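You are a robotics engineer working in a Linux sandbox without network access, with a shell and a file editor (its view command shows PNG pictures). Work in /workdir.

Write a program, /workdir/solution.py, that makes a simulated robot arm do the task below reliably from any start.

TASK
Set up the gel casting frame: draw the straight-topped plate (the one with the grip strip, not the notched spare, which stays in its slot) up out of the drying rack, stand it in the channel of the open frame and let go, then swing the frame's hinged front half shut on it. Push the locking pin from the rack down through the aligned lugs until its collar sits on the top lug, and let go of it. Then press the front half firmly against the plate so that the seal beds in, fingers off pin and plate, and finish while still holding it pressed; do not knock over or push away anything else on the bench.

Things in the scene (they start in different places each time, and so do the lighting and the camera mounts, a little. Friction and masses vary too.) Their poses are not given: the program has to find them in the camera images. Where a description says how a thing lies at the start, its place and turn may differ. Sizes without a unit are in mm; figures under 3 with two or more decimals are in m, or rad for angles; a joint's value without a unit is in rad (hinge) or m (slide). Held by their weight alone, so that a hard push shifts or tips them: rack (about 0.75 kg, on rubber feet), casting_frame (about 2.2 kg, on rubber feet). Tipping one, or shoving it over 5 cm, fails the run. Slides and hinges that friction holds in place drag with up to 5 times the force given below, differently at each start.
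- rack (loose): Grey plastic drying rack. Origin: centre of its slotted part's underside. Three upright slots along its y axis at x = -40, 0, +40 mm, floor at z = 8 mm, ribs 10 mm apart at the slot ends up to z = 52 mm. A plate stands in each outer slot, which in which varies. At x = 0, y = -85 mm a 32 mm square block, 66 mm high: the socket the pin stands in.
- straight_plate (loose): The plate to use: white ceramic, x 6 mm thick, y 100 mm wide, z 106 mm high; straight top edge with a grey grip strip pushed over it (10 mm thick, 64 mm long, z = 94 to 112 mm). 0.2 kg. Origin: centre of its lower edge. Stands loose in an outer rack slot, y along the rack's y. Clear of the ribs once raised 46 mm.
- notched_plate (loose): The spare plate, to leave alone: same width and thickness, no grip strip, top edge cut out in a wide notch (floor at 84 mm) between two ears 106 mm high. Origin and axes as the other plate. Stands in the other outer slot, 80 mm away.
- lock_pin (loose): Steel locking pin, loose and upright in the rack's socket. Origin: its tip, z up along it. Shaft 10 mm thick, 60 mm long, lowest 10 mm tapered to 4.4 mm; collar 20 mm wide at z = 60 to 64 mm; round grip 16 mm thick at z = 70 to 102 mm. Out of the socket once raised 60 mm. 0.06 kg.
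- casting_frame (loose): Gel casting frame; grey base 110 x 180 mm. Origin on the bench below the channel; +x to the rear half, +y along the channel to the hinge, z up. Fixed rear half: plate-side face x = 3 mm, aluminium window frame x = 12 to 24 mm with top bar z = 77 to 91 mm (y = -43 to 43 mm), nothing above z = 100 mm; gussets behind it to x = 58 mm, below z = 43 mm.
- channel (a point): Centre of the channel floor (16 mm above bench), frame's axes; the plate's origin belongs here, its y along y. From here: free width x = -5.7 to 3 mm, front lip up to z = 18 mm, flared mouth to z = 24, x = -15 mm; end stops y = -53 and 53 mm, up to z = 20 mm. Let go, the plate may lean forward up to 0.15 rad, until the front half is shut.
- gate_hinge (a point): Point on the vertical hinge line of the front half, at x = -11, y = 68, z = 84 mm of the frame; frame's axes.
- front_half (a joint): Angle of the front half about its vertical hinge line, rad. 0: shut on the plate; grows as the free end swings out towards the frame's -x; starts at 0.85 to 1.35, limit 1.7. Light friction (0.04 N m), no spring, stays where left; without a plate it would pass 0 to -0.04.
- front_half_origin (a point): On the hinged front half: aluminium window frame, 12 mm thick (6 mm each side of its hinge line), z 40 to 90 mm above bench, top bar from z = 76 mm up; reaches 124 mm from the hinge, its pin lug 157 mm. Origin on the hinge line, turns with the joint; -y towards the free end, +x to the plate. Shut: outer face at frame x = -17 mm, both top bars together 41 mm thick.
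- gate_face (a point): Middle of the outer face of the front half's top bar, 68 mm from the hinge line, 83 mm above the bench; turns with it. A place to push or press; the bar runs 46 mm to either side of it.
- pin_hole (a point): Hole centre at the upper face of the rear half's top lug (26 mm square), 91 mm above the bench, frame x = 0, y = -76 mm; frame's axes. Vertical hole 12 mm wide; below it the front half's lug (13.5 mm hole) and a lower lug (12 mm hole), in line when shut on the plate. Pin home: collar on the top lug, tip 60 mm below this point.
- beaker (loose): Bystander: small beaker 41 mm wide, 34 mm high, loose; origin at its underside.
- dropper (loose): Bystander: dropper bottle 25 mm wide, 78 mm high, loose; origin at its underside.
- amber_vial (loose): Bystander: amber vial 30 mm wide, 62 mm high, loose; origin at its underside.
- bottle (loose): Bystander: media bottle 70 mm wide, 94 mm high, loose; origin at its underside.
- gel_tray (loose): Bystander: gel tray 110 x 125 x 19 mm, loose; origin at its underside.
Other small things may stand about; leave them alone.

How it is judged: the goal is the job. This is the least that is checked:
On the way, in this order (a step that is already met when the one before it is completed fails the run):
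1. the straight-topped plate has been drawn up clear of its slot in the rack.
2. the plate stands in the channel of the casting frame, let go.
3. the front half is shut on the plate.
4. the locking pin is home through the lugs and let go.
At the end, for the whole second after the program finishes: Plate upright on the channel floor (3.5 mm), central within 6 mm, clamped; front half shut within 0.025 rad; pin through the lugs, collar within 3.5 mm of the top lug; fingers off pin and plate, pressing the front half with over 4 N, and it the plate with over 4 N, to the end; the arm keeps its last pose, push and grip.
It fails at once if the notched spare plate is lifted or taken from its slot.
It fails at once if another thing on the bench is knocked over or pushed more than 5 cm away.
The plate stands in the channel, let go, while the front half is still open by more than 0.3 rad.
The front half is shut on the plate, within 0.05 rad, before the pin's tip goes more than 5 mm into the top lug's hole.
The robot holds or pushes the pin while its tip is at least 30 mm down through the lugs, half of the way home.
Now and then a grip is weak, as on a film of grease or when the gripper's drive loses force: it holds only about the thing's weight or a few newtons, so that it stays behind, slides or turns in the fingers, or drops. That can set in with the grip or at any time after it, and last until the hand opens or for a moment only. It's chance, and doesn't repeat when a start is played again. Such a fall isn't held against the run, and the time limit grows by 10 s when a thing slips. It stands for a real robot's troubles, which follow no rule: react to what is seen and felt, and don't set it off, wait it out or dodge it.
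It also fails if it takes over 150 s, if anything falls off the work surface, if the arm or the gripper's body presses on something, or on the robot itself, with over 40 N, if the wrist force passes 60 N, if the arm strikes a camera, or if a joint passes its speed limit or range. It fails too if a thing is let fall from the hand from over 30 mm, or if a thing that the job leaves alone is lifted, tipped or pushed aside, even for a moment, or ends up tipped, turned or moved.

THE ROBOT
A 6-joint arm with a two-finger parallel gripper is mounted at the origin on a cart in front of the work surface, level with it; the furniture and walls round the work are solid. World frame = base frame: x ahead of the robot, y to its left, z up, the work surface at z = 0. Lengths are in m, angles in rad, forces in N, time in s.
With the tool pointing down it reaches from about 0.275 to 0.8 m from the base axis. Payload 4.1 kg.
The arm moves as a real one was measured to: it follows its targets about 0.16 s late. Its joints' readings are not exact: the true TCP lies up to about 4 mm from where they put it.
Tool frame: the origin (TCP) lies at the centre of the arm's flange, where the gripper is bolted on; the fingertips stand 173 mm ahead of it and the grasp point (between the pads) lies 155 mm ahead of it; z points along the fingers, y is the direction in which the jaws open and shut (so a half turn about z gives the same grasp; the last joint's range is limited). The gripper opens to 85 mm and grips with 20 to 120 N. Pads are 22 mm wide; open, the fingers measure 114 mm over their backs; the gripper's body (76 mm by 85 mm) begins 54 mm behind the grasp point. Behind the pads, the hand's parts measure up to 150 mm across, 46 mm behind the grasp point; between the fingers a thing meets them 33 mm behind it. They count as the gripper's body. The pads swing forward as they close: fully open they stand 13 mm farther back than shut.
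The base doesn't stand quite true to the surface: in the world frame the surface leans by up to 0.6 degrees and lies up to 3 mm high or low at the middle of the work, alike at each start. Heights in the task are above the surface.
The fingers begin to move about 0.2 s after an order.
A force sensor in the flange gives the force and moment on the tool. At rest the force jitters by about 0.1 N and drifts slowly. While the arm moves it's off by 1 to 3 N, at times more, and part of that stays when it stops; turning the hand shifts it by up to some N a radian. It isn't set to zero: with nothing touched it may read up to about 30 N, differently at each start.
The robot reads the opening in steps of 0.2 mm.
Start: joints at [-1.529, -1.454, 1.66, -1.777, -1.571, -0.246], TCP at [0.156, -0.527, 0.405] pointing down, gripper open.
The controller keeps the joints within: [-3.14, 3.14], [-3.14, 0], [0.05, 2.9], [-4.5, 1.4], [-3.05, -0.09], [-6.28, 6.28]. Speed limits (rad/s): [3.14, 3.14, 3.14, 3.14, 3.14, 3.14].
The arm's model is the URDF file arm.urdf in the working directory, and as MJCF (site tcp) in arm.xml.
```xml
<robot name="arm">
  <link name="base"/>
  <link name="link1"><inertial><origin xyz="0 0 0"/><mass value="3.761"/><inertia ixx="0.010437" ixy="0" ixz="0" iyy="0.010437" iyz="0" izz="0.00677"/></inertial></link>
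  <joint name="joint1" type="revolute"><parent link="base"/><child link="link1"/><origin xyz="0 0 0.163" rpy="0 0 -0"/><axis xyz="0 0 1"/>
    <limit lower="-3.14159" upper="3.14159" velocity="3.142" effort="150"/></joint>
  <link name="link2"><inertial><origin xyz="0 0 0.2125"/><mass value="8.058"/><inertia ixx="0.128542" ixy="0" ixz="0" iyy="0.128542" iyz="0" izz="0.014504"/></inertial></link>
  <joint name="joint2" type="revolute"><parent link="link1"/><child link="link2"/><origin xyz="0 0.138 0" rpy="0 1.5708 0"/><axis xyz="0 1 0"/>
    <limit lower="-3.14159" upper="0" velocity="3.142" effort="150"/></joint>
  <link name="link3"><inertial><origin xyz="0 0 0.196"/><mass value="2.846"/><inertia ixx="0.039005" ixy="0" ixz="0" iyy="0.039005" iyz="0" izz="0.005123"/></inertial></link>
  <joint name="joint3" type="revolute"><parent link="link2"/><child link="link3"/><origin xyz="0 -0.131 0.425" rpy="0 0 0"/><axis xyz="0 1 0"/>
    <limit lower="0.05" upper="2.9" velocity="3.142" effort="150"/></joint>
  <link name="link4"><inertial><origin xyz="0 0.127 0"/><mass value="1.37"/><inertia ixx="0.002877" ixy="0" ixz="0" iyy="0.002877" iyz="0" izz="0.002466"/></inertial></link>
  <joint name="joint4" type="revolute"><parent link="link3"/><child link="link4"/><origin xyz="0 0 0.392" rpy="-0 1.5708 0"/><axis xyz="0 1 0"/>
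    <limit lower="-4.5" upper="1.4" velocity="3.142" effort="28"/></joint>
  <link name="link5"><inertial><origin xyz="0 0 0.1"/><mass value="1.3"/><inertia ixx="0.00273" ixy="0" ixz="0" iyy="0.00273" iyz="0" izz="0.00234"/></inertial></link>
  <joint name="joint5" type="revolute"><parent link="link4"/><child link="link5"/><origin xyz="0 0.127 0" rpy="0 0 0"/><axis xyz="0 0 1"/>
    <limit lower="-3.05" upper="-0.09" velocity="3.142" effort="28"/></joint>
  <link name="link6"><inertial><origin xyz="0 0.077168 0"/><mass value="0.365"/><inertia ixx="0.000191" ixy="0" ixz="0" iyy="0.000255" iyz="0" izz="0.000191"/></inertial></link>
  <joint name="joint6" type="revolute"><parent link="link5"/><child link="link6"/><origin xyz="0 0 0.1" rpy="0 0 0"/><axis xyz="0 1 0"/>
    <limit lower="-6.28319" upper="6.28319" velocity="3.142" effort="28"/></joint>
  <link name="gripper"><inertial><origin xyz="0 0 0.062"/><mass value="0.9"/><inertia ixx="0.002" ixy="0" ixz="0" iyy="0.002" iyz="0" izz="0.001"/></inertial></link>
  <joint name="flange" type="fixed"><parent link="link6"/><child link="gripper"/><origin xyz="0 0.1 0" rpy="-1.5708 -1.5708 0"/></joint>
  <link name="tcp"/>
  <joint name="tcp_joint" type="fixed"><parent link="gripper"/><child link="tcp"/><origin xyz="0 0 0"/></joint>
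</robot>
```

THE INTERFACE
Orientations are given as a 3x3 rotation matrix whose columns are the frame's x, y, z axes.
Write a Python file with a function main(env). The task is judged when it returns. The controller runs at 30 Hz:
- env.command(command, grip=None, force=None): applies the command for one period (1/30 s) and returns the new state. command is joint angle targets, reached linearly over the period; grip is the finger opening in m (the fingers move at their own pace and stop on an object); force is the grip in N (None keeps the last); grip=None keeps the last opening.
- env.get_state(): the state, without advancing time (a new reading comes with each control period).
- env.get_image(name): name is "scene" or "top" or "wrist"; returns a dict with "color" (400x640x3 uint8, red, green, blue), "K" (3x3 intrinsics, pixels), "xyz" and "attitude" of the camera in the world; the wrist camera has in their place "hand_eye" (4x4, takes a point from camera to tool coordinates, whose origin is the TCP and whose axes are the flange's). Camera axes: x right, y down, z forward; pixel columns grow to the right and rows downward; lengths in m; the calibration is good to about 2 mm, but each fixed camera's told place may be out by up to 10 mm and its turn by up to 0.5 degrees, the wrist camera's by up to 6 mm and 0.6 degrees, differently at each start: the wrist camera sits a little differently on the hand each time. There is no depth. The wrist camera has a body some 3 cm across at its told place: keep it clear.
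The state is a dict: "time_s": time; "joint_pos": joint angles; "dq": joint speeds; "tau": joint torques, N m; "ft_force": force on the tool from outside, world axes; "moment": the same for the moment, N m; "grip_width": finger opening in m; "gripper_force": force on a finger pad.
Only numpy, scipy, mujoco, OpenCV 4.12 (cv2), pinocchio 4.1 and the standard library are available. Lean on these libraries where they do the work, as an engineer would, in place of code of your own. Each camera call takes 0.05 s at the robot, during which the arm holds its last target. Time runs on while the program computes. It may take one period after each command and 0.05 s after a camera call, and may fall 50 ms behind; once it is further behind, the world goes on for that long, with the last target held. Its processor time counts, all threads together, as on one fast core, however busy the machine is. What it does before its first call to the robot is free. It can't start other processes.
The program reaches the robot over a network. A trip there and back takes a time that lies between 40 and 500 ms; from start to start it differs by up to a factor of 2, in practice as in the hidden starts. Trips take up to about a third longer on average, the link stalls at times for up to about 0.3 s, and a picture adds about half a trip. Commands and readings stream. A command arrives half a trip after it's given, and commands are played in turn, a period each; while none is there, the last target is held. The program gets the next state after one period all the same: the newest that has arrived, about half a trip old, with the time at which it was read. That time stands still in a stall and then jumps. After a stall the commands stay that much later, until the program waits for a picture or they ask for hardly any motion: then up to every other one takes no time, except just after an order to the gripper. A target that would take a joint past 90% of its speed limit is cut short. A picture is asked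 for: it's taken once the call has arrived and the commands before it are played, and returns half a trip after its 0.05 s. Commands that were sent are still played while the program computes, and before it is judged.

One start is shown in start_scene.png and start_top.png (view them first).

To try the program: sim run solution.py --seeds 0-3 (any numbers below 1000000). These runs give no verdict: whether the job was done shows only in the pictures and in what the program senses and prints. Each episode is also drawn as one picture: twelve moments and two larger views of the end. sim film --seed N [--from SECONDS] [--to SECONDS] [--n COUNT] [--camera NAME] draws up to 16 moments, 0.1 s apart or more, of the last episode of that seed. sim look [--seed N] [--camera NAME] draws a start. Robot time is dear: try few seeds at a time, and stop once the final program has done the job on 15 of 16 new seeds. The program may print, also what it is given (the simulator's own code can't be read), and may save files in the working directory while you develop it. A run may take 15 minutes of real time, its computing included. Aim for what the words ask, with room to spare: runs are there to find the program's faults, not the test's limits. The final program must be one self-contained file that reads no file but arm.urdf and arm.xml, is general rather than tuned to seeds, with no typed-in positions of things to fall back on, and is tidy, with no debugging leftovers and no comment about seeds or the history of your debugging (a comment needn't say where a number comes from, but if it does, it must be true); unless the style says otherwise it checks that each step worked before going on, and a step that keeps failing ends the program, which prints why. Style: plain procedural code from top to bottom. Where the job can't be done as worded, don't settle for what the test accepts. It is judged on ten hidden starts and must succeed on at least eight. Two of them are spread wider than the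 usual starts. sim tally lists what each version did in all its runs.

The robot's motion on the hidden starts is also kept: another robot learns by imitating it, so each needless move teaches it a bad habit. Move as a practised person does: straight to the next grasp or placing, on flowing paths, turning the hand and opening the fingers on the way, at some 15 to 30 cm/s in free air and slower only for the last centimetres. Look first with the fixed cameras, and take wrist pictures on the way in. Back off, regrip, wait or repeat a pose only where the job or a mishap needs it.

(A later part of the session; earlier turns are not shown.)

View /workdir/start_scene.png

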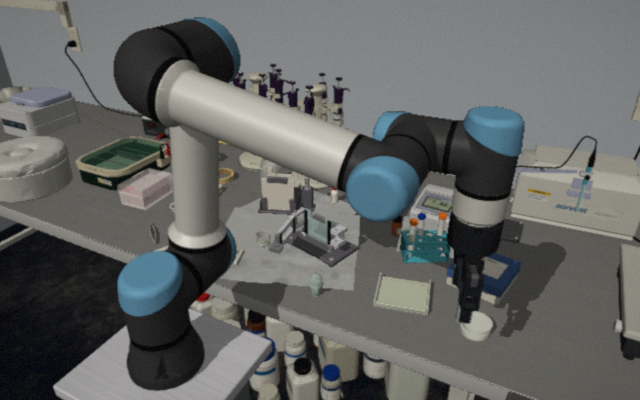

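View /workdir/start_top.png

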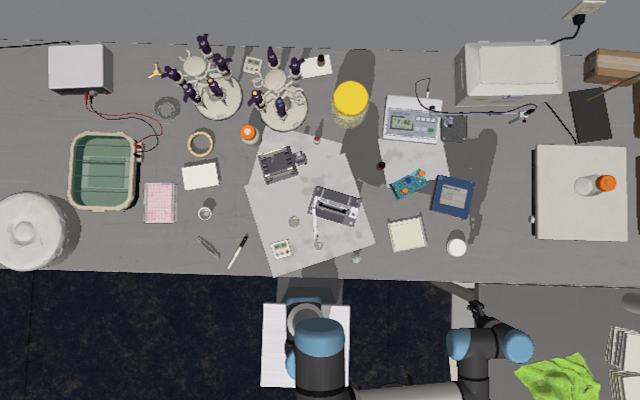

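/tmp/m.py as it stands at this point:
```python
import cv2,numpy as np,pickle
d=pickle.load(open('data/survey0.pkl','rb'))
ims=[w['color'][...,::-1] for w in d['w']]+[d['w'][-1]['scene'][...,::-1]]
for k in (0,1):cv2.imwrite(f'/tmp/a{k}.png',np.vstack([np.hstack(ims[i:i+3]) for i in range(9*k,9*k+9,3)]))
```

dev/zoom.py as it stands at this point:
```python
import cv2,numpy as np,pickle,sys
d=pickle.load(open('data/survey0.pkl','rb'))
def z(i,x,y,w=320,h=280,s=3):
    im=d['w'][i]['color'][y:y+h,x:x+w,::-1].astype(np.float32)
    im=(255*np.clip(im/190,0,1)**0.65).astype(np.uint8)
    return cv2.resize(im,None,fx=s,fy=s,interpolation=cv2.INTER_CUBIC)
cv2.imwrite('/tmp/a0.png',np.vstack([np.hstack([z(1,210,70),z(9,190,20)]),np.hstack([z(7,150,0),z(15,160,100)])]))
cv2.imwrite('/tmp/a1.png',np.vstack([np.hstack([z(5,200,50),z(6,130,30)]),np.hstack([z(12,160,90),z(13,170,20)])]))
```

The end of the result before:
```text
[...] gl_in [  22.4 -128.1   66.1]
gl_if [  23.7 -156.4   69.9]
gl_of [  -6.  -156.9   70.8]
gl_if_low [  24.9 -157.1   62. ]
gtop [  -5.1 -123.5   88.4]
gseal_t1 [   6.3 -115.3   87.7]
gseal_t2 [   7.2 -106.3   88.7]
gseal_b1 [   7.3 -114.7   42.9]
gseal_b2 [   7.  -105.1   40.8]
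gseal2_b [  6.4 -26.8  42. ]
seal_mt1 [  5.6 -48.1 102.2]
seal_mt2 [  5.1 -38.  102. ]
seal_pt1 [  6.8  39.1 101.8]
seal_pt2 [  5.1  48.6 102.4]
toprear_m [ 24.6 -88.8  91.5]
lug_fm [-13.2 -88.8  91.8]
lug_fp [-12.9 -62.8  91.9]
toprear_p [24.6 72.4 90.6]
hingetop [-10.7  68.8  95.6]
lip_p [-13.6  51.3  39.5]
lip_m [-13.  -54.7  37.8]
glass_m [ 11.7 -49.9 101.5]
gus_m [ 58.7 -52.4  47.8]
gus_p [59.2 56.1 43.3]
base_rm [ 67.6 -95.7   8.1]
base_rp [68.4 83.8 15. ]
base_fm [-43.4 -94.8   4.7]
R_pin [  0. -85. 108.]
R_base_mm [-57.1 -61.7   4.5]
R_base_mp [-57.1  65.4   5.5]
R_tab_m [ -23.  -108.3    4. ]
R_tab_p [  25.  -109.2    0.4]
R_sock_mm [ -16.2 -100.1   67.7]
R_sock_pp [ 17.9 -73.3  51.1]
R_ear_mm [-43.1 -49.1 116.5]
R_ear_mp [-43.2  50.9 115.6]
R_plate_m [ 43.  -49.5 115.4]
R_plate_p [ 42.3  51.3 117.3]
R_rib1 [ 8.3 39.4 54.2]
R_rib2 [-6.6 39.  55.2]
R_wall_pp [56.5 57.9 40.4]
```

```bash
cd /workdir; cat > dev/p1_shapes.py <<'E'
"""Set up the gel casting frame: plate into the channel, front half shut, pin home, press.

Lengths are in mm, angles in rad, forces in N. Poses are 4x4 matrices. The things are found by
fitting the edges of simple solid models to the pictures: roughly in the fixed cameras, then
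finely in the wrist camera, whose place on the hand is fitted too, from the fingers it sees.
"""
import cv2
import mujoco
import numpy as np
from scipy.ndimage import gaussian_filter1d, maximum_filter
from scipy.spatial.transform import Rotation

cv2.setNumThreads(1)

# ---------------------------------------------------------------- shapes

# Surface kinds. Edges next to BLIND solids, which wrap the hand's linkage, are not used.
NOTHING, BLIND, BLACK, GREY, ALU, GLASS, WHITE, STEEL, HOLE, PAD = range(10)

# Boxes: x0, x1, y0, y1, z0, z1, kind.
BOXES = {
    "frame": [
        (-42, 68, -95, 85, 3, 14, GREY),            # base
        (-6, 3, -53, 53, 14, 16, BLACK),            # channel floor
        (-14, -6, -53, 53, 14, 39, ALU),            # front lip
        (12, 24, -89, -43, 14, 91, ALU),            # rear window frame
        (12, 24, 43, 73, 14, 91, ALU),
        (12, 24, -43, 43, 77, 91, ALU),
        (12, 24, -43, 43, 14, 34, ALU),
        (6, 12, -50, 50, 16, 80, GLASS),            # back plate and its ears
        (6, 12, -50, -28, 80, 100, GLASS),
        (6, 12, 28, 50, 80, 100, GLASS),
        (3, 6, -48, -38, 16, 100, BLACK),           # seals
        (3, 6, 38, 48, 16, 100, BLACK),
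        (-13, 12, -89, -63, 81, 91, ALU),           # lugs
        (-13, 12, -89, -63, 42, 52, ALU),
        (-15, 12, 63, 73, 81, 91, ALU),             # hinge arms
        (-15, 12, 63, 73, 38, 48, ALU),
        (24, 58, -56, -49, 14, 43, ALU),            # gussets
        (24, 58, 49, 56, 14, 43, ALU),
    ],
    "gate": [
        (-6, 6, -124, -8, 76, 90, ALU),             # window frame
        (-6, 6, -124, -8, 40, 52, ALU),
        (-6, 6, -124, -105, 52, 76, ALU),
        (-6, 6, -31, -8, 52, 76, ALU),
        (6, 8, -115, -105, 42, 88, BLACK),          # seals
        (6, 8, -31, -21, 42, 88, BLACK),
        (-6, 24, -157, -131, 60, 70, ALU),          # lug and its neck
        (-6, 0, -131, -124, 60, 70, ALU),
    ],
    "rack": [
        (-57, 57, -62, 62, 1, 8, GREY),             # floor
        (-24, 24, -109, -62, 1, 8, GREY),
        (-16, 16, -101, -69, 8, 66, GREY),          # socket
        (-57, 57, -58, -53, 8, 40, GREY),           # end walls
        (-57, 57, 53, 58, 8, 40, GREY),
    ] + [(x - 1.5, x + 1.5, y - 8, y + 8, 8, 52, GREY)  # ribs
         for x in (-46.5, -33.5, -6.5, 6.5, 33.5, 46.5) for y in (-46, 46)],
    "plate": [(-3, 3, -50, 50, 0, 106, WHITE), (-5, 5, -32, 32, 94, 112, GREY)],
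    "spare": [(-3, 3, -50, 50, 0, 84, WHITE), (-3, 3, -50, -34, 84, 106, WHITE),
              (-3, 3, 34, 50, 84, 106, WHITE)],
    # A finger's origin is the middle of its pad's front edge; +y is outwards.
    "left": [(-11, 11, 0, 1, -37, 0, BLACK), (-11, 11, 1, 7.5, -37, 0, PAD),
             (-9, 9, 7.5, 19, -37, -4, BLIND), (-16, 16, -3, 32, -110, -33, BLIND),
             (-22, 22, -45, 80, -110, -66, BLIND), (-22, 22, -6, 72, -110, -42, BLIND)],
}
BOXES["right"] = BOXES["left"]

# Upright cylinders: x, y, radius, z0, z1, kind.
CYLINDERS = {
    "frame": [(x, y, 5.5, 14, 15, ALU) for x in (-30, 56) for y in (-82, 72)]
             + [(0, -76, 6, 91, 91.05, HOLE)],
    "gate": [(11, -144, 6.75, 70, 70.05, HOLE)],
    "pin": [(0, 0, 2.7, 0, 3.3, STEEL), (0, 0, 3.6, 3.3, 6.7, STEEL), (0, 0, 4.5, 6.7, 10, STEEL),
            (0, 0, 5, 10, 70, STEEL), (0, 0, 10, 60, 64, STEEL), (0, 0, 8, 70, 102, STEEL)],
}
E
cat > dev/p2_geom.py <<'E'

# ---------------------------------------------------------------- poses and kinematics

ARM = mujoco.MjModel.from_xml_path("arm.xml")
ARM_DATA = mujoco.MjData(ARM)


def pose(x=0.0, y=0.0, z=0.0, rx=0.0, ry=0.0, rz=0.0):
    """Pose from a position and a rotation vector."""
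    T = np.eye(4)
    T[:3, :3] = cv2.Rodrigues(np.array([rx, ry, rz], float))[0]
    T[:3, 3] = x, y, z
    return T


def numbers(T):
    """Position and rotation vector of a pose."""
    return np.r_[T[:3, 3], Rotation.from_matrix(T[:3, :3]).as_rotvec()]


def apply(T, points):
    return points @ T[:3, :3].T + T[:3, 3]


def forward(q):
    ARM_DATA.qpos[:] = q
    mujoco.mj_kinematics(ARM, ARM_DATA)
    T = pose(*1000 * ARM_DATA.site("tcp").xpos)
    T[:3, :3] = ARM_DATA.site("tcp").xmat.reshape(3, 3)
    return T


def finger_reach(opening):
    """Distance from the flange to the fingertips, which swing on an arc."""
    return 116.0 + np.sqrt(57.0 ** 2 - (opening / 2 - 6.0) ** 2)


# ---------------------------------------------------------------- model edges

def edge_points(name, eye, step):
    """Points and tangents on the edges of a part that face the eye, in the part's frame."""
    rows = []
    for box in BOXES.get(name, []):
        span = np.reshape(box[:6], (3, 2))
        facing = np.c_[eye < span[:, 0], eye > span[:, 1]]
        for a, b, c in ((0, 1, 2), (1, 2, 0), (2, 0, 1)):
            n = round((span[a, 1] - span[a, 0]) / step)
            for i, j in ((0, 0), (0, 1), (1, 0), (1, 1)):
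                if n and (facing[b, i] or facing[c, j]):
                    row = np.zeros((n, 6))
                    row[:, a] = span[a, 0] + (np.arange(n) + 0.5) / n * (span[a, 1] - span[a, 0])
                    row[:, b], row[:, c], row[:, 3 + a] = span[b, i], span[c, j], 1
                    rows.append(row)
    for x, y, radius, z0, z1, _ in CYLINDERS.get(name, []):
        turn = np.linspace(0, 2 * np.pi, round(9 * radius / step), endpoint=False)
        cos, sin, zero = np.cos(turn), np.sin(turn), 0 * turn
        for z in (z0, z1) if z1 - z0 > 2 else (z1,):
            rows.append(np.c_[x + radius * cos, y + radius * sin, z + zero, -sin, cos, zero])
        away = np.hypot(eye[0] - x, eye[1] - y)
        for side in (-1, 1) if away > radius else ():
            a = np.arctan2(eye[1] - y, eye[0] - x) + side * np.arccos(radius / away)
            rows += [[(x + radius * np.cos(a), y + radius * np.sin(a), z, 0, 0, 1)]
                     for z in np.arange(z0 + step / 2, z1, step)]
    rows = np.vstack(rows)
    return rows[:, :3], rows[:, 3:]


def cast(parts, rays):
    """Depth, surface kind and face axis that each ray meets first; all in the camera's frame."""
    depth = np.full(len(rays), np.inf, np.float32)
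    kind, face = np.zeros((2, len(rays)), int)
    for name, T in parts.items():
        eye = -T[:3, 3] @ T[:3, :3]
        d = np.ascontiguousarray((rays @ T[:3, :3]).T + 1e-9, np.float32)
        solids = BOXES.get(name, []) + CYLINDERS.get(name, [])
        for solid in solids:
            if len(solid) == 7:
                low = np.float32(solid[0:6:2] - eye)[:, None] / d
                high = np.float32(solid[1:6:2] - eye)[:, None] / d
            else:
                centre = solid[:2] - eye[:2]
                flat = d[0] ** 2 + d[1] ** 2
                middle = centre @ d[:2] / flat
                chord = middle ** 2 - (centre @ centre - solid[2] ** 2) / flat
                middle[chord < 0] = -np.inf
                half = np.sqrt(np.abs(chord))
                low = np.array([middle - half, middle - half, (solid[3] - eye[2]) / d[2]])
                high = np.array([middle + half, middle + half, (solid[4] - eye[2]) / d[2]])
            near = np.minimum(low, high)
            enter = near.max(0)
            hit = np.flatnonzero((enter < np.maximum(low, high).min(0))
                                 & (enter > 0) & (enter < depth))
            depth[hit], kind[hit], face[hit] = enter[hit], solid[-1], near[:, hit].argmax(0)
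    return depth, kind, face


def project(K, points):
    return points[..., :2] / points[..., 2:] * K[0, 0] + K[:2, 2]


def visible_edges(parts, K, step):
    """Edge points that a camera should see, given the parts' poses in its frame.

    Gives for each its part, its place in that part, its normal in the picture, a weight, and
    the sign of the step in brightness along the normal (0 where the lighting decides it).
    """
    owner, local, points, tangents = [], [], [], []
    for name, T in parts.items():
        p, t = edge_points(name, -T[:3, 3] @ T[:3, :3], step)
        owner += [name] * len(p)
        local.append(p)
        points.append(apply(T, p))
        tangents.append(t @ T[:3, :3].T)
    points, tangents = np.vstack(points), np.vstack(tangents)
    rays = points / points[:, 2:]
    along = tangents[:, :2] - rays[:, :2] * tangents[:, 2:]
    length = np.linalg.norm(along, axis=1) + 1e-9
    normal = np.c_[-along[:, 1], along[:, 0], 0 * length] / length[:, None]
    aside = normal * 0.3 / points[:, 2:]
    depth, kind, face = (a.reshape(3, -1) for a in
                         cast(parts, np.vstack([rays - aside, rays + aside, rays])))
    weight = np.where(kind[0] != kind[1], 1.0, 0.4 * (face[0] != face[1])) * np.minimum(length, 1)
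    pixel = project(K, points)
    keep = ((depth[2] > points[:, 2] - 0.3) & (weight > 0.05) & (kind != BLIND).all(0)
            & (points[:, 2] > 50) & (pixel > 4).all(1) & (pixel < (635, 395)).all(1))
    sign = (kind[0] == BLACK) * 1.0 - (kind[1] == BLACK)
    edges = {"owner": np.array(owner), "local": np.vstack(local), "normal": normal[:, :2],
             "weight": weight, "sign": sign}
    return {key: value[keep] for key, value in edges.items()}


def sample(image, pixels):
    pixels = np.float32(pixels)
    return cv2.remap(image, pixels, None, cv2.INTER_LINEAR, borderMode=cv2.BORDER_CONSTANT)


def gradients(color):
    """Gradient of the log brightness, which a shadow leaves about as it is."""
    grey = np.log(np.float32(color).mean(2) + 25)
    return np.dstack([cv2.Sobel(grey, -1, 1, 0), cv2.Sobel(grey, -1, 0, 1)]) / 8


def nearest_edges(gradient, pixels, normal, sign, reach):
    """Offset along each normal to the likeliest edge within reach, and how clear that edge is."""
    offsets = np.arange(-reach - 1, reach + 1.1, 0.5)
    g = sample(gradient, pixels[:, None] + offsets[:, None] * normal[:, None])
    across = g[..., 0] * normal[:, :1] + g[..., 1] * normal[:, 1:]
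    across = np.where(sign[:, None] == 0, np.abs(across), np.maximum(sign[:, None] * across, 0))
    aligned = across ** 2 / ((g ** 2).sum(2) + 1e-6)
    across = gaussian_filter1d(across, 0.8, axis=1)
    before, here, after = across[:, :-2], across[:, 1:-1], across[:, 2:]
    clear = (here > before) * (here >= after) * aligned[:, 1:-1] ** 3 * here ** 2 / (here ** 2 + 0.02 ** 2)
    best = np.arange(len(pixels)), (clear * np.exp(-(offsets[1:-1] / reach) ** 2)).argmax(1)
    fraction = (after - before)[best] / (np.abs(2 * here - before - after)[best] + 1e-9) / 4
    return offsets[1:-1][best[1]] + np.clip(fraction, -0.25, 0.25), clear[best]
E
cat > dev/ba.py <<'E'
# offline: fit the models' dimensions to the survey pictures
import pickle,sys
for f in('p1_shapes','p2_geom'):exec(open(f'dev/{f}.py').read())
np.set_printoptions(precision=2,suppress=True,linewidth=150);inv=np.linalg.inv
W=pickle.load(open('data/survey0.pkl','rb'))['w'];K=W[0]['K'].copy();HE=W[0]['hand_eye'].copy();HE[:3,3]*=1000
for k in BOXES:BOXES[k]=[list(map(float,b)) for b in BOXES[k]]
for k in CYLINDERS:CYLINDERS[k]=[list(map(float,b)) for b in CYLINDERS[k]]
BOXES['right']=BOXES['left']
import copy;B0=copy.deepcopy(BOXES);C0=copy.deepcopy(CYLINDERS)
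P=dict(cam=HE@pose(-3.7,-4.3,-1.3,.0019,.0065,.0032),frame=pose(595.6,-163.7,1,rz=.0615),gate=pose(-11,68,rz=-.927),rack=pose(504,66,1,rz=-.0947),plate=pose(40,0,8),spare=pose(-40,0,8),pin=pose(0,-85,6))
S=dict(cam=[5,5,5,.01,.01,.01],frame=[5,5,5,.01,.01,.05],gate=[0,0,0,0,0,.1],rack=[5,5,5,.01,.01,.05],plate=[1,2,0,0,.03,.02],spare=[1,2,0,0,.03,.02],pin=[.5,.5,0,.01,.01,0])
for i,w in enumerate(W):P[i]=forward(w['q']);S[i]=[.4,.4,.4,.001,.001,.001];w['g']=gradients(w['color'])
P0=dict(P);par=dict(gate='frame',plate='rack',spare='rack',pin='rack');ix={k:6*i for i,k in enumerate(P)};n0=6*len(P)
# one variable per (part, axis, value, kind)
dims={}
for k in B0:
    if k=='right':continue
    for b in B0[k]:
        if b[6]!=BLIND:
            for j in range(6):dims.setdefault((k,j//2,b[j],int(b[6])),len(dims))
for c in C0['frame'][:4]:
    for key in(('frame',0,c[0],-1),('frame',1,c[1],-1),('frame',2,c[4],-1)):dims.setdefault(key,len(dims))
known={('frame',0,12),('frame',0,24),('frame',2,91),('frame',0,3),('frame',1,-89),('frame',1,-63),('frame',0,-13),('gate',0,6),('gate',0,-6),('gate',2,90),('gate',2,40),('gate',1,-124),('gate',1,-157),('rack',0,16),('rack',0,-16),('rack',2,66),('rack',1,-101),('rack',2,8),('rack',2,52),('left',0,11),('left',0,-11)}
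ds=np.array([.01 if k[:3] in known or k[0]=='plate' else 3 for k in dims]);dv=np.zeros(len(dims));N=n0+len(dims)+2;k1=0
def wp(k):return wp(par[k])@P[k] if k in par else P[k]
for it,reach in enumerate([4,3,3,2.5,2,2,2,1.5,1.5,1.5]):
    H=np.zeros((N,N));g=np.zeros(N);out=[];rs=[]
    for i,w in enumerate(W):
        o=w['st']['grip_width']*1000;C=inv(P[i]@P['cam'])
        parts={k:C@wp(k) for k in('frame','gate','rack','plate','spare','pin')}
        parts['left']=inv(P['cam'])@pose(0,o/2,finger_reach(o));parts['right']=inv(P['cam'])@pose(0,-o/2,finger_reach(o),rz=np.pi)
        e=visible_edges(parts,K,2.);X=np.zeros_like(e['local'])
        for k in parts:m=e['owner']==k;X[m]=apply(parts[k],e['local'][m])
        px=project(K,X);rr=((X[:,:2]/X[:,2:])**2).sum(1);rad=px-K[:2,2];px=px+k1*rad*rr[:,None]
        r,cl=nearest_edges(w['g'],px,e['normal'],e['sign'],reach);wt=cl*e['weight']/(1+(r/(.35*reach))**2)**2
        a=np.c_[e['normal'],-(e['normal']*X[:,:2]).sum(1)/X[:,2]]*K[0,0]/X[:,2:];J=np.zeros((len(X),N))
        fing=np.isin(e['owner'],['left','right'])
        def blk(k,T,m,s):J[m,ix[k]:ix[k]+6]=s*np.c_[a[m]@T[:3,:3],np.cross(X[m]-T[:3,3],a[m])@T[:3,:3]]
        blk('cam',np.eye(4),fing|True,-1);blk(i,inv(P['cam']),~fing,-1)
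        for k in('frame','gate','rack','plate','spare','pin'):blk(k,parts[k],np.isin(e['owner'],[k]+[c for c in par if par[c]==k]),1)
        for k in parts:
            m=e['owner']==k;al=a@parts[k][:3,:3];L=e['local'];kk='left' if k=='right' else k
            for b,b0 in zip(BOXES.get(k,[]),B0.get(k,[])):
                if b[6]==BLIND:continue
                on=np.abs(np.repeat(L,2,1)-b[:6])<1e-6;ins=m&(on.sum(1)>=2)&(L>np.array(b[0:6:2])-1e-6).all(1)&(L<np.array(b[1:6:2])+1e-6).all(1)
                for j in range(6):s=ins&on[:,j];J[s,n0+dims[kk,j//2,b0[j],int(b0[6])]]=al[s,j//2]
            if k=='frame':
                for c,c0 in zip(CYLINDERS[k][:4],C0[k]):
                    s=m&(abs(np.hypot(L[:,0]-c[0],L[:,1]-c[1])-c[2])<1e-6)
                    for ax,j in((0,0),(1,1),(2,4)):J[s,n0+dims[k,ax,c0[j],-1]]=al[s,ax]
        J[:,-1]=(rad*e['normal']).sum(1)*rr;J[:,-2]=(rad*e['normal']).sum(1)
        H+=J.T@(J*wt[:,None]);g+=J.T@(wt*r);rs.append(np.sqrt((wt*r*r).sum()/wt.sum()));out.append((px,wt/e['weight']))
    sg=np.r_[np.concatenate([S[k] for k in P]),ds,[float(sys.argv[1])]*2]+1e-6;cur=np.r_[np.concatenate([numbers(inv(P0[k])@P[k]) for k in P]),dv,0,k1]
    Cv=inv(H+np.diag(sg**-2));dx=Cv@(g-cur/sg**2)
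    for k in P:P[k]=P[k]@pose(*dx[ix[k]:ix[k]+6])
    dv+=dx[n0:-2];k1+=dx[-1];K[0,0]*=1+dx[-2]
    for k in B0:
        if k!='right':
            for b,b0 in zip(BOXES[k],B0[k]):
                if b[6]!=BLIND:
                    for j in range(6):b[j]=b0[j]+dv[dims[k,j//2,b0[j],int(b0[6])]]
    for c,c0 in zip(CYLINDERS['frame'][:4],C0['frame']):
        for ax,j in((0,0),(1,1),(2,4)):c[j]=c0[j]+dv[dims['frame',ax,c0[j],-1]]
        c[3]=c[4]-1
    c=CYLINDERS['gate'][0];c[3]=BOXES['gate'][6][5];c[4]=c[3]+.05
print(np.array(rs),'f',K[0,0],'k1',k1)
for k in P:print(k,numbers(inv(HE)@P[k] if k=='cam' else P[k] if type(k)==str else inv(P0[k])@P[k])*[1,1,1,1e3,1e3,1e3])
sd=np.sqrt(np.diag(Cv))[n0:]
last=None
for k in sorted(dims):
    if ds[dims[k]]>1 and sd[dims[k]]<1:
        if k[:2]!=last:print('\n',k[0],'xyz'[k[1]],end=': ');last=k[:2]
        print(f'{k[2]:g}[{k[3]}]->{k[2]+dv[dims[k]]:.1f}',end='  ')
def z(i,x,y,w=320,h=280,s=3):
    im=W[i]['color'][y:y+h,x:x+w,::-1].astype(np.float32);im=cv2.resize((255*np.clip(im/190,0,1)**0.65).astype(np.uint8),None,fx=s,fy=s,interpolation=cv2.INTER_CUBIC)
    for p,q in zip(*out[i]):cv2.circle(im,tuple(np.int32(np.round((p-[x,y]+.5)*s-.5)).tolist()),1,(0,160,0) if q>.3 else(0,0,255),-1)
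    return im
cv2.imwrite('/tmp/a0.png',np.vstack([np.hstack([z(1,170,80),z(9,190,20)]),np.hstack([z(5,170,60,h=340),z(13,170,20,h=340)])]))
E
time python dev/ba.py 0.05
```

View /tmp/a0.png

```text
[0.28 0.25 0.23 0.25 0.27 0.25 0.26 0.26 0.26 0.25 0.25 0.26 0.26 0.25 0.25 0.27 0.23] f 301.2095634380342 k1 -0.001106368519639985
cam [-4.12 -3.99  1.18  3.11  8.49  2.1 ]
frame [ 597.12 -163.04    0.68    1.38  -12.2    58.59]
gate [ -11.     68.     -0.     -0.     -0.   -916.34]
rack [505.54  66.65   0.84   4.74 -11.15 -95.69]
plate [40.13  0.24  8.   -0.   -1.52 -1.8 ]
spare [-40.09   0.04   8.    -0.     3.14  -0.78]
pin [ -0.34 -85.     6.     2.88   3.24  -0.  ]
0 [ 0.15  0.09  0.04 -0.43  0.17 -0.42]
1 [ 0.18 -0.12 -0.04  0.06  0.37 -0.32]
2 [ 0.02  0.    0.08 -0.06  0.12 -0.06]
3 [ 0.11  0.1  -0.49  0.36  0.36 -0.23]
4 [ 0.01  0.09 -0.26 -0.14  0.1   0.02]
5 [ 0.13 -0.22 -0.21  0.49  0.17 -0.29]
6 [ 0.17  0.14 -0.09  0.38 -0.13 -0.67]
7 [ 0.29  0.29  0.12  0.29 -0.02  0.46]
8 [ 0.18  0.35  0.56 -0.06  0.35  0.11]
9 [-0.13  0.13  0.49  0.01  0.14  0.02]
10 [-0.11 -0.3   0.08  0.5   0.09 -0.12]
11 [-0.35  0.2  -0.17 -0.16 -0.28 -0.01]
12 [-0.13  0.3  -0.29 -0.3  -0.11 -0.32]
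13 [ 0.04  0.16  0.32 -0.27 -0.3   0.46]
14 [ 0.29 -0.08 -0.25 -0.12  0.11 -0.58]
15 [-0.09  0.14  0.02 -0.55 -0.11  0.21]
16 [-0.41  0.27  0.09 -0.24 -0.72 -0.15]

 frame x: -42[3]->-42.8  -30[-1]->-30.2  -15[4]->-17.0  -14[4]->-15.3  -6[2]->-5.4  -6[4]->-5.3  6[2]->6.4  6[5]->6.3  56[-1]->54.1  58[4]->57.5  68[3]->67.1  
 frame y: -95[3]->-95.9  -82[-1]->-81.9  -56[4]->-54.7  -53[2]->-51.8  -53[4]->-54.0  -50[5]->-47.7  -49[4]->-47.1  -48[2]->-47.4  -38[2]->-38.5  -28[5]->-26.3  28[5]->26.4  38[2]->38.7  48[2]->47.8  49[4]->47.9  50[5]->49.8  53[2]->52.5  53[4]->51.1  56[4]->55.2  63[4]->61.7  72[-1]->70.7  73[4]->72.0  85[3]->84.4  
 frame z: 3[3]->4.1  14[3]->11.7  14[4]->14.4  15[-1]->16.5  16[2]->15.8  16[5]->15.8  38[4]->40.9  39[4]->37.4  42[4]->44.0  43[4]->42.8  48[4]->47.4  52[4]->53.7  77[4]->79.0  80[5]->79.0  81[4]->79.7  100[2]->100.5  100[5]->100.8  
 gate x: 0[4]->-1.4  8[2]->7.7  24[4]->24.1  
 gate y: -131[4]->-131.3  -115[2]->-115.5  -105[2]->-106.5  -105[4]->-107.0  -31[2]->-29.3  -31[4]->-29.2  -21[2]->-20.5  -8[4]->-10.1  
 gate z: 42[2]->44.3  52[4]->51.6  60[4]->61.9  70[4]->73.9  76[4]->78.7  88[2]->89.7  
 left y: 0[2]->0.5  1[2]->1.4  1[9]->1.4  7.5[9]->6.5  
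 left z: 0[2]->0.9  0[9]->-2.7  
 rack x: -57[3]->-58.1  -48[3]->-49.8  -45[3]->-45.8  -35[3]->-34.7  -32[3]->-30.6  -24[3]->-24.5  -8[3]->-9.6  -5[3]->-5.3  24[3]->24.4  32[3]->30.3  35[3]->34.5  45[3]->45.7  48[3]->45.8  57[3]->55.3  
 rack y: -109[3]->-109.6  -69[3]->-69.5  -62[3]->-63.4  -58[3]->-57.4  -54[3]->-54.2  -53[3]->-53.2  -38[3]->-37.0  38[3]->37.6  53[3]->54.5  54[3]->54.4  58[3]->58.1  62[3]->61.8  
 rack z: 1[3]->2.4  40[3]->37.1  
 spare x: -3[6]->-3.2  3[6]->2.4  
 spare z: 0[6]->0.7  84[6]->84.1  106[6]->106.5  

real	0m7.860s
user	0m28.663s
sys	0m0.199s
```

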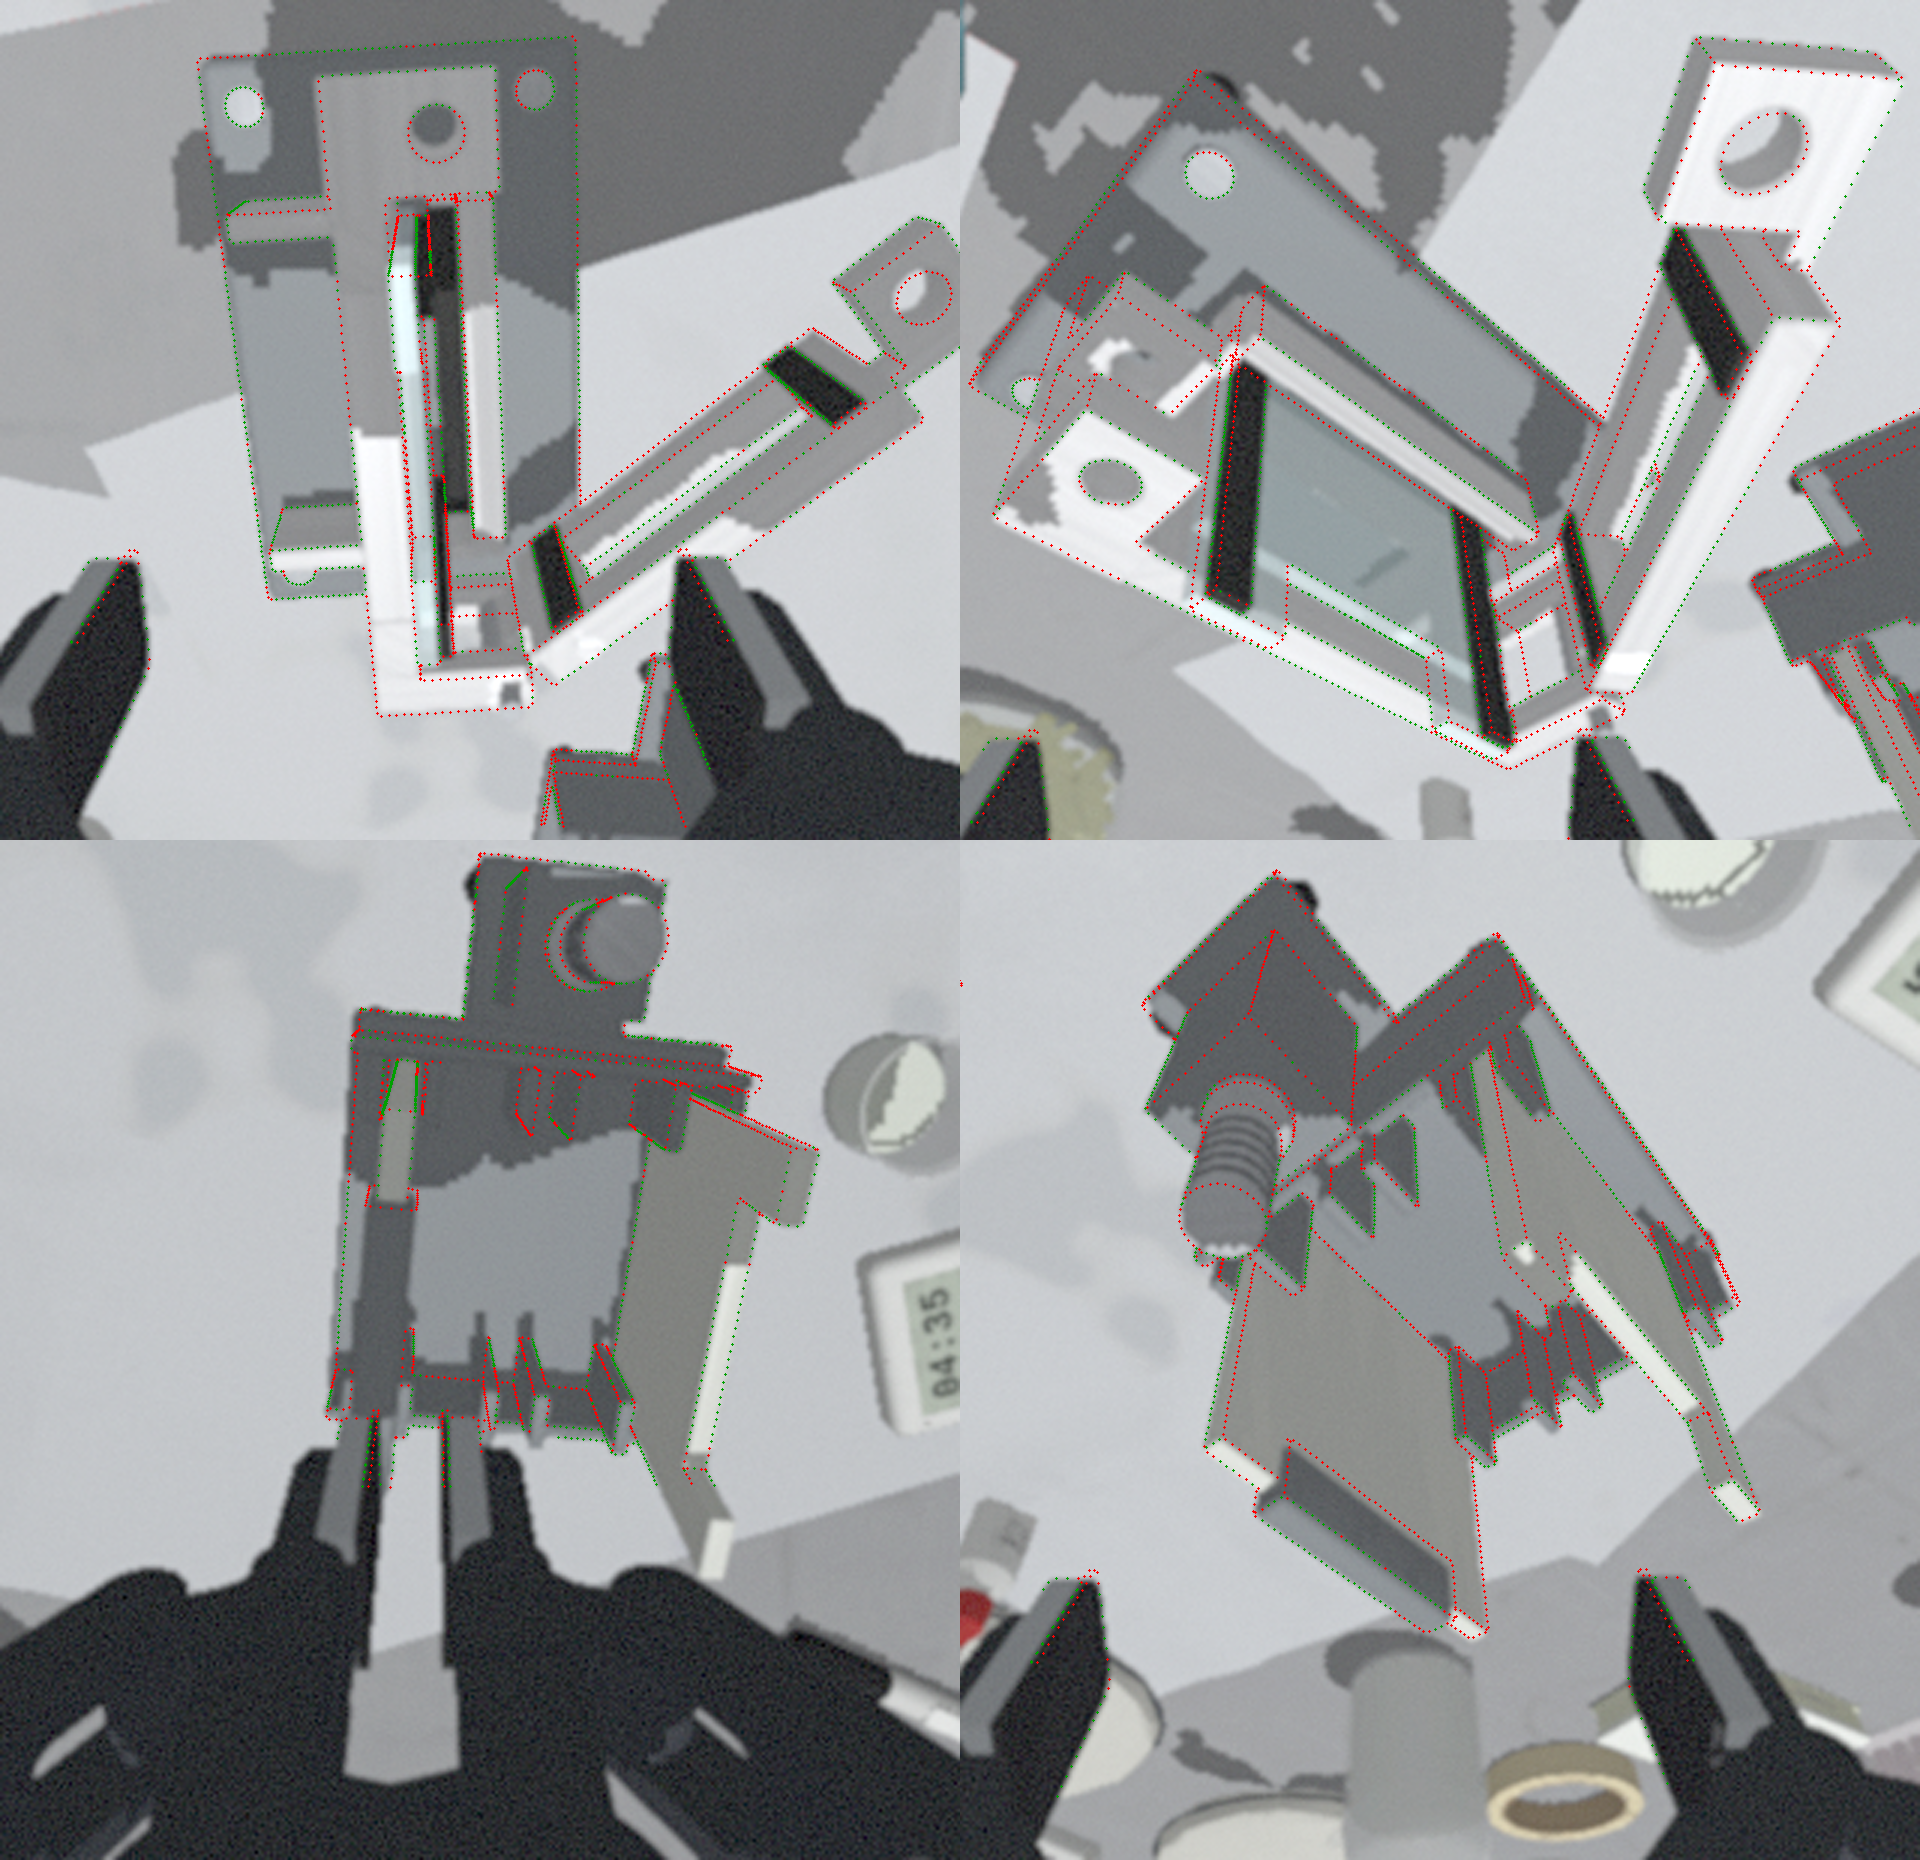

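```bash
cd /workdir; export OMP_NUM_THREADS=1 OPENBLAS_NUM_THREADS=1; python - <<'E'
s=open('dev/p1_shapes.py').read()
a=s.index('BOXES = {');b=s.index('    "plate"')
s=s[:a]+'''BOXES = {
    "frame": [
        (-42.5, 66.5, -95.5, 84, 3, 13, GREY),      # base
        (-5.7, 3, -53, 53, 13, 16, BLACK),          # channel floor
        (-11, -5.7, -53, 53, 13, 35, ALU),          # front lip and its flare
        (-15, -9, -53, 53, 35, 38, ALU),
        (12, 24, -89, -43, 13, 91, ALU),            # rear window frame
        (12, 24, 43, 72, 13, 91, ALU),
        (12, 24, -43, 43, 77, 91, ALU),
        (12, 24, -43, 43, 13, 34, ALU),
        (6, 12, -50, 50, 16, 79, GLASS),            # back plate and its ears
        (6, 12, -50, -26, 79, 100, GLASS),
        (6, 12, 26, 50, 79, 100, GLASS),
        (3, 6, -48, -38, 16, 100, BLACK),           # seals
        (3, 6, 38, 48, 16, 100, BLACK),
        (-13, 12, -89, -63, 79, 91, ALU),           # lugs
        (-13, 12, -89, -63, 44, 56, ALU),
        (-17, 12, 62, 72, 79, 91, ALU),             # hinge arms
        (-17, 12, 62, 72, 39, 49, ALU),
        (24, 58, -55, -47, 13, 43, ALU),            # gussets
        (24, 58, 47, 55, 13, 43, ALU),
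    ],
    "gate": [
        (-6, 6, -124, -10, 76, 90, ALU),            # window frame
        (-6, 6, -124, -10, 40, 52, ALU),
        (-6, 6, -124, -106, 52, 76, ALU),
        (-6, 6, -30, -10, 52, 76, ALU),
        (6, 8, -116, -106, 42, 88, BLACK),          # seals
        (6, 8, -30, -20, 42, 88, BLACK),
        (-6, 24, -157, -131, 62, 74, ALU),          # lug and its neck
        (-6, 0, -131, -124, 62, 74, ALU),
    ],
    "rack": [
        (-57, 57, -62.5, 62.5, 2, 8, GREY),         # floor
        (-24, 24, -109, -62.5, 2, 8, GREY),
        (-16, 16, -101, -69, 8, 66, GREY),          # socket
        (-56, 56, -58, -54, 8, 37, GREY),           # end walls
        (-56, 56, 54, 58, 8, 37, GREY),
    ] + [(x - 2, x + 2, y - 8, y + 8, 8, 52, GREY)  # ribs
         for x in (-47, -33, -7, 7, 33, 47) for y in (-46, 46)],
'''+s[b:]
s=s.replace('5.5, 14, 15, ALU) for x in (-30, 56) for y in (-82, 72)','5.5, 15, 16.5, ALU) for x in (-30, 54) for y in (-82, 70.5)').replace('70, 70.05','74, 74.05').replace('(-11, 11, 0, 1, -37, 0, BLACK), (-11, 11, 1, 7.5','(-11, 11, 0, 1.3, -37, 0, BLACK), (-11, 11, 1.3, 7.5')
open('dev/p1_shapes.py','w').write(s)
s=open('dev/p2_geom.py').read()
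a=s.index('    """Gradient of the log');b=s.index('\n\ndef nearest')
s=s[:a]+'''    """Brightness gradient relative to the brightness nearby, so that shadows dim it less."""
    grey = cv2.transform(np.float32(color), np.full((1, 3), 1 / 3))
    scale = 8 * (cv2.dilate(grey, np.ones((7, 7))) + 25)
    return cv2.merge([cv2.Sobel(grey, -1, 1, 0) / scale, cv2.Sobel(grey, -1, 0, 1) / scale])
'''+s[b:]
s=s.replace('0.02 ** 2','0.012 ** 2')
open('dev/p2_geom.py','w').write(s)
s=open('dev/ba.py').read()
s=s.replace("P0=dict(P)","""for w in W:
    o=w['o']=round(w['st']['grip_width']*1000)
    P[f'left{o}']=pose(0,o/2,finger_reach(o));P[f'right{o}']=pose(0,-o/2,finger_reach(o),rz=np.pi);S[f'left{o}']=S[f'right{o}']=[1,2,2,.03,0,0]
P0=dict(P)""")
s=s.replace("parts['left']=inv(P['cam'])@pose(0,o/2,finger_reach(o));parts['right']=inv(P['cam'])@pose(0,-o/2,finger_reach(o),rz=np.pi)","for k in('left','right'):parts[k]=inv(P['cam'])@P[k+str(w['o'])]")
s=s.replace("        for k in parts:\n","        for k in('left','right'):blk(k+str(w['o']),parts[k],e['owner']==k,1)\n        for k in parts:\n").replace("k[0]=='plate'","k[0]=='plate' or (k[0]=='left' and k[2]==0)")
open('dev/ba.py','w').write(s)
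E
python dev/ba.py 0.05 | head -3;python dev/ba.py 0
```

```text
[0.25 0.24 0.23 0.24 0.27 0.24 0.23 0.23 0.24 0.24 0.24 0.24 0.25 0.24 0.25 0.27 0.23] f 301.3962152682489 k1 -0.0006156796572706565
cam [-4.02 -4.4   1.32  2.66  8.51  0.7 ]
frame [ 597.23 -162.93    0.31    2.01  -13.91   59.51]
[0.25 0.24 0.23 0.24 0.27 0.24 0.23 0.23 0.24 0.24 0.24 0.24 0.25 0.24 0.25 0.27 0.23] f 301.90840641903515 k1 -5.230896529721098e-10
cam [-4.02 -4.43  0.94  2.64  8.5   0.72]
frame [ 597.22 -162.92    0.25    2.16  -13.83   59.57]
gate [ -11.     68.     -0.      0.     -0.   -915.97]
rack [505.41  66.44   0.41   5.12 -12.45 -95.  ]
plate [40.03  0.41  8.   -0.    0.11 -0.86]
spare [-40.09   0.17   8.    -0.     3.56  -0.88]
pin [ -0.32 -84.93   6.     2.67   3.85  -0.  ]
0 [ 0.1  -0.07 -0.16 -0.13  0.04 -0.35]
1 [-0.02 -0.23  0.01  0.12  0.16 -0.24]
2 [-0.07 -0.16  0.06  0.29 -0.16  0.02]
3 [ 0.07  0.09 -0.38  0.13  0.33  0.08]
4 [-0.06  0.07 -0.18 -0.14  0.13 -0.36]
5 [ 0.06 -0.2  -0.2   0.43  0.11 -0.05]
6 [ 0.29  0.05 -0.09  0.54 -0.04 -0.15]
7 [0.2  0.2  0.18 0.1  0.25 0.55]
8 [ 0.14  0.24  0.55 -0.06  0.55  0.22]
9 [-0.1  -0.05  0.42 -0.36 -0.04 -0.28]
10 [-0.16 -0.37  0.11  0.38  0.15 -0.18]
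11 [-0.4   0.08 -0.18 -0.36 -0.5  -0.03]
12 [-0.21  0.08 -0.29 -0.12 -0.49 -0.25]
13 [ 0.16  0.19  0.34 -0.08 -0.18  0.54]
14 [ 0.12 -0.08 -0.34 -0.26 -0.03  0.02]
15 [-0.16  0.01  0.03 -0.44 -0.18  0.61]
16 [-0.36  0.17  0.06 -0.07 -0.54 -0.4 ]
left85 [ -0.45  43.39 162.49   0.54   0.    -0.  ]
right85 [   0.08  -42.7   160.82   -0.     -1.1  3141.59]
left16 [ -0.4    8.25 172.04   0.15   0.     0.  ]
right16 [  -0.4    -8.09  171.94    0.     11.06 3141.57]
left40 [ -0.19  20.23 170.61   8.82   0.     0.  ]
right40 [   -0.03   -20.13   171.37     0.      -8.21 -3141.58]
left10 [ -0.28   5.29 172.22   2.15   0.     0.  ]
right10 [  -0.26   -5.14  172.43    0.      5.63 3141.59]
left0 [ -0.33   0.14 171.79   1.69   0.     0.  ]
right0 [  -0.36   -0.17  171.9     0.      1.38 3141.59]

 frame x: -42.5[3]->-42.9  -30[-1]->-30.2  -17[4]->-17.4  -15[4]->-15.2  -11[4]->-11.6  -9[4]->-9.1  -5.7[4]->-5.3  6[2]->6.7  6[5]->6.7  54[-1]->54.1  58[4]->57.5  66.5[3]->64.4  
 frame y: -95.5[3]->-95.9  -82[-1]->-81.9  -55[4]->-54.6  -53[2]->-51.8  -53[4]->-56.0  -50[5]->-48.5  -48[2]->-47.7  -47[4]->-47.2  -43[4]->-41.8  -38[2]->-38.3  -26[5]->-26.1  26[5]->26.3  38[2]->38.5  43[4]->40.4  47[4]->48.0  48[2]->48.0  50[5]->49.3  53[2]->52.3  53[4]->51.3  55[4]->55.1  62[4]->60.9  70.5[-1]->70.7  72[4]->72.0  84[3]->84.4  
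 frame z: 3[3]->3.8  13[3]->11.9  13[4]->14.4  16[2]->16.5  16[5]->14.2  16.5[-1]->16.4  34[4]->37.1  35[4]->33.4  38[4]->37.6  39[4]->41.9  43[4]->42.7  44[4]->44.2  49[4]->50.3  56[4]->56.3  77[4]->78.8  79[4]->79.9  79[5]->78.9  100[2]->100.7  100[5]->100.8  
 gate x: 0[4]->-1.4  8[2]->7.8  24[4]->24.2  
 gate y: -131[4]->-131.3  -116[2]->-115.8  -106[2]->-106.4  -106[4]->-107.2  -30[2]->-29.6  -30[4]->-29.2  -20[2]->-20.2  -10[4]->-12.1  
 gate z: 42[2]->43.7  52[4]->51.7  62[4]->61.9  74[4]->74.0  76[4]->78.5  88[2]->89.8  
 left y: 1.3[2]->1.3  1.3[9]->1.3  7.5[9]->6.4  
 rack x: -57[3]->-58.2  -56[3]->-55.8  -49[3]->-49.9  -45[3]->-45.6  -35[3]->-34.7  -31[3]->-30.5  -24[3]->-24.5  -9[3]->-9.7  -5[3]->-5.4  5[3]->5.2  9[3]->9.6  24[3]->24.5  31[3]->30.3  35[3]->34.6  45[3]->45.5  49[3]->49.7  56[3]->55.5  57[3]->55.2  
 rack y: -109[3]->-109.7  -69[3]->-69.3  -62.5[3]->-63.4  -58[3]->-57.3  -54[3]->-53.8  -38[3]->-36.9  38[3]->37.6  54[3]->54.6  58[3]->58.3  62.5[3]->61.8  
 rack z: 2[3]->2.1  37[3]->37.2  
 spare x: -3[6]->-3.2  3[6]->2.3  
 spare z: 0[6]->0.9  84[6]->84.1  106[6]->106.6
```

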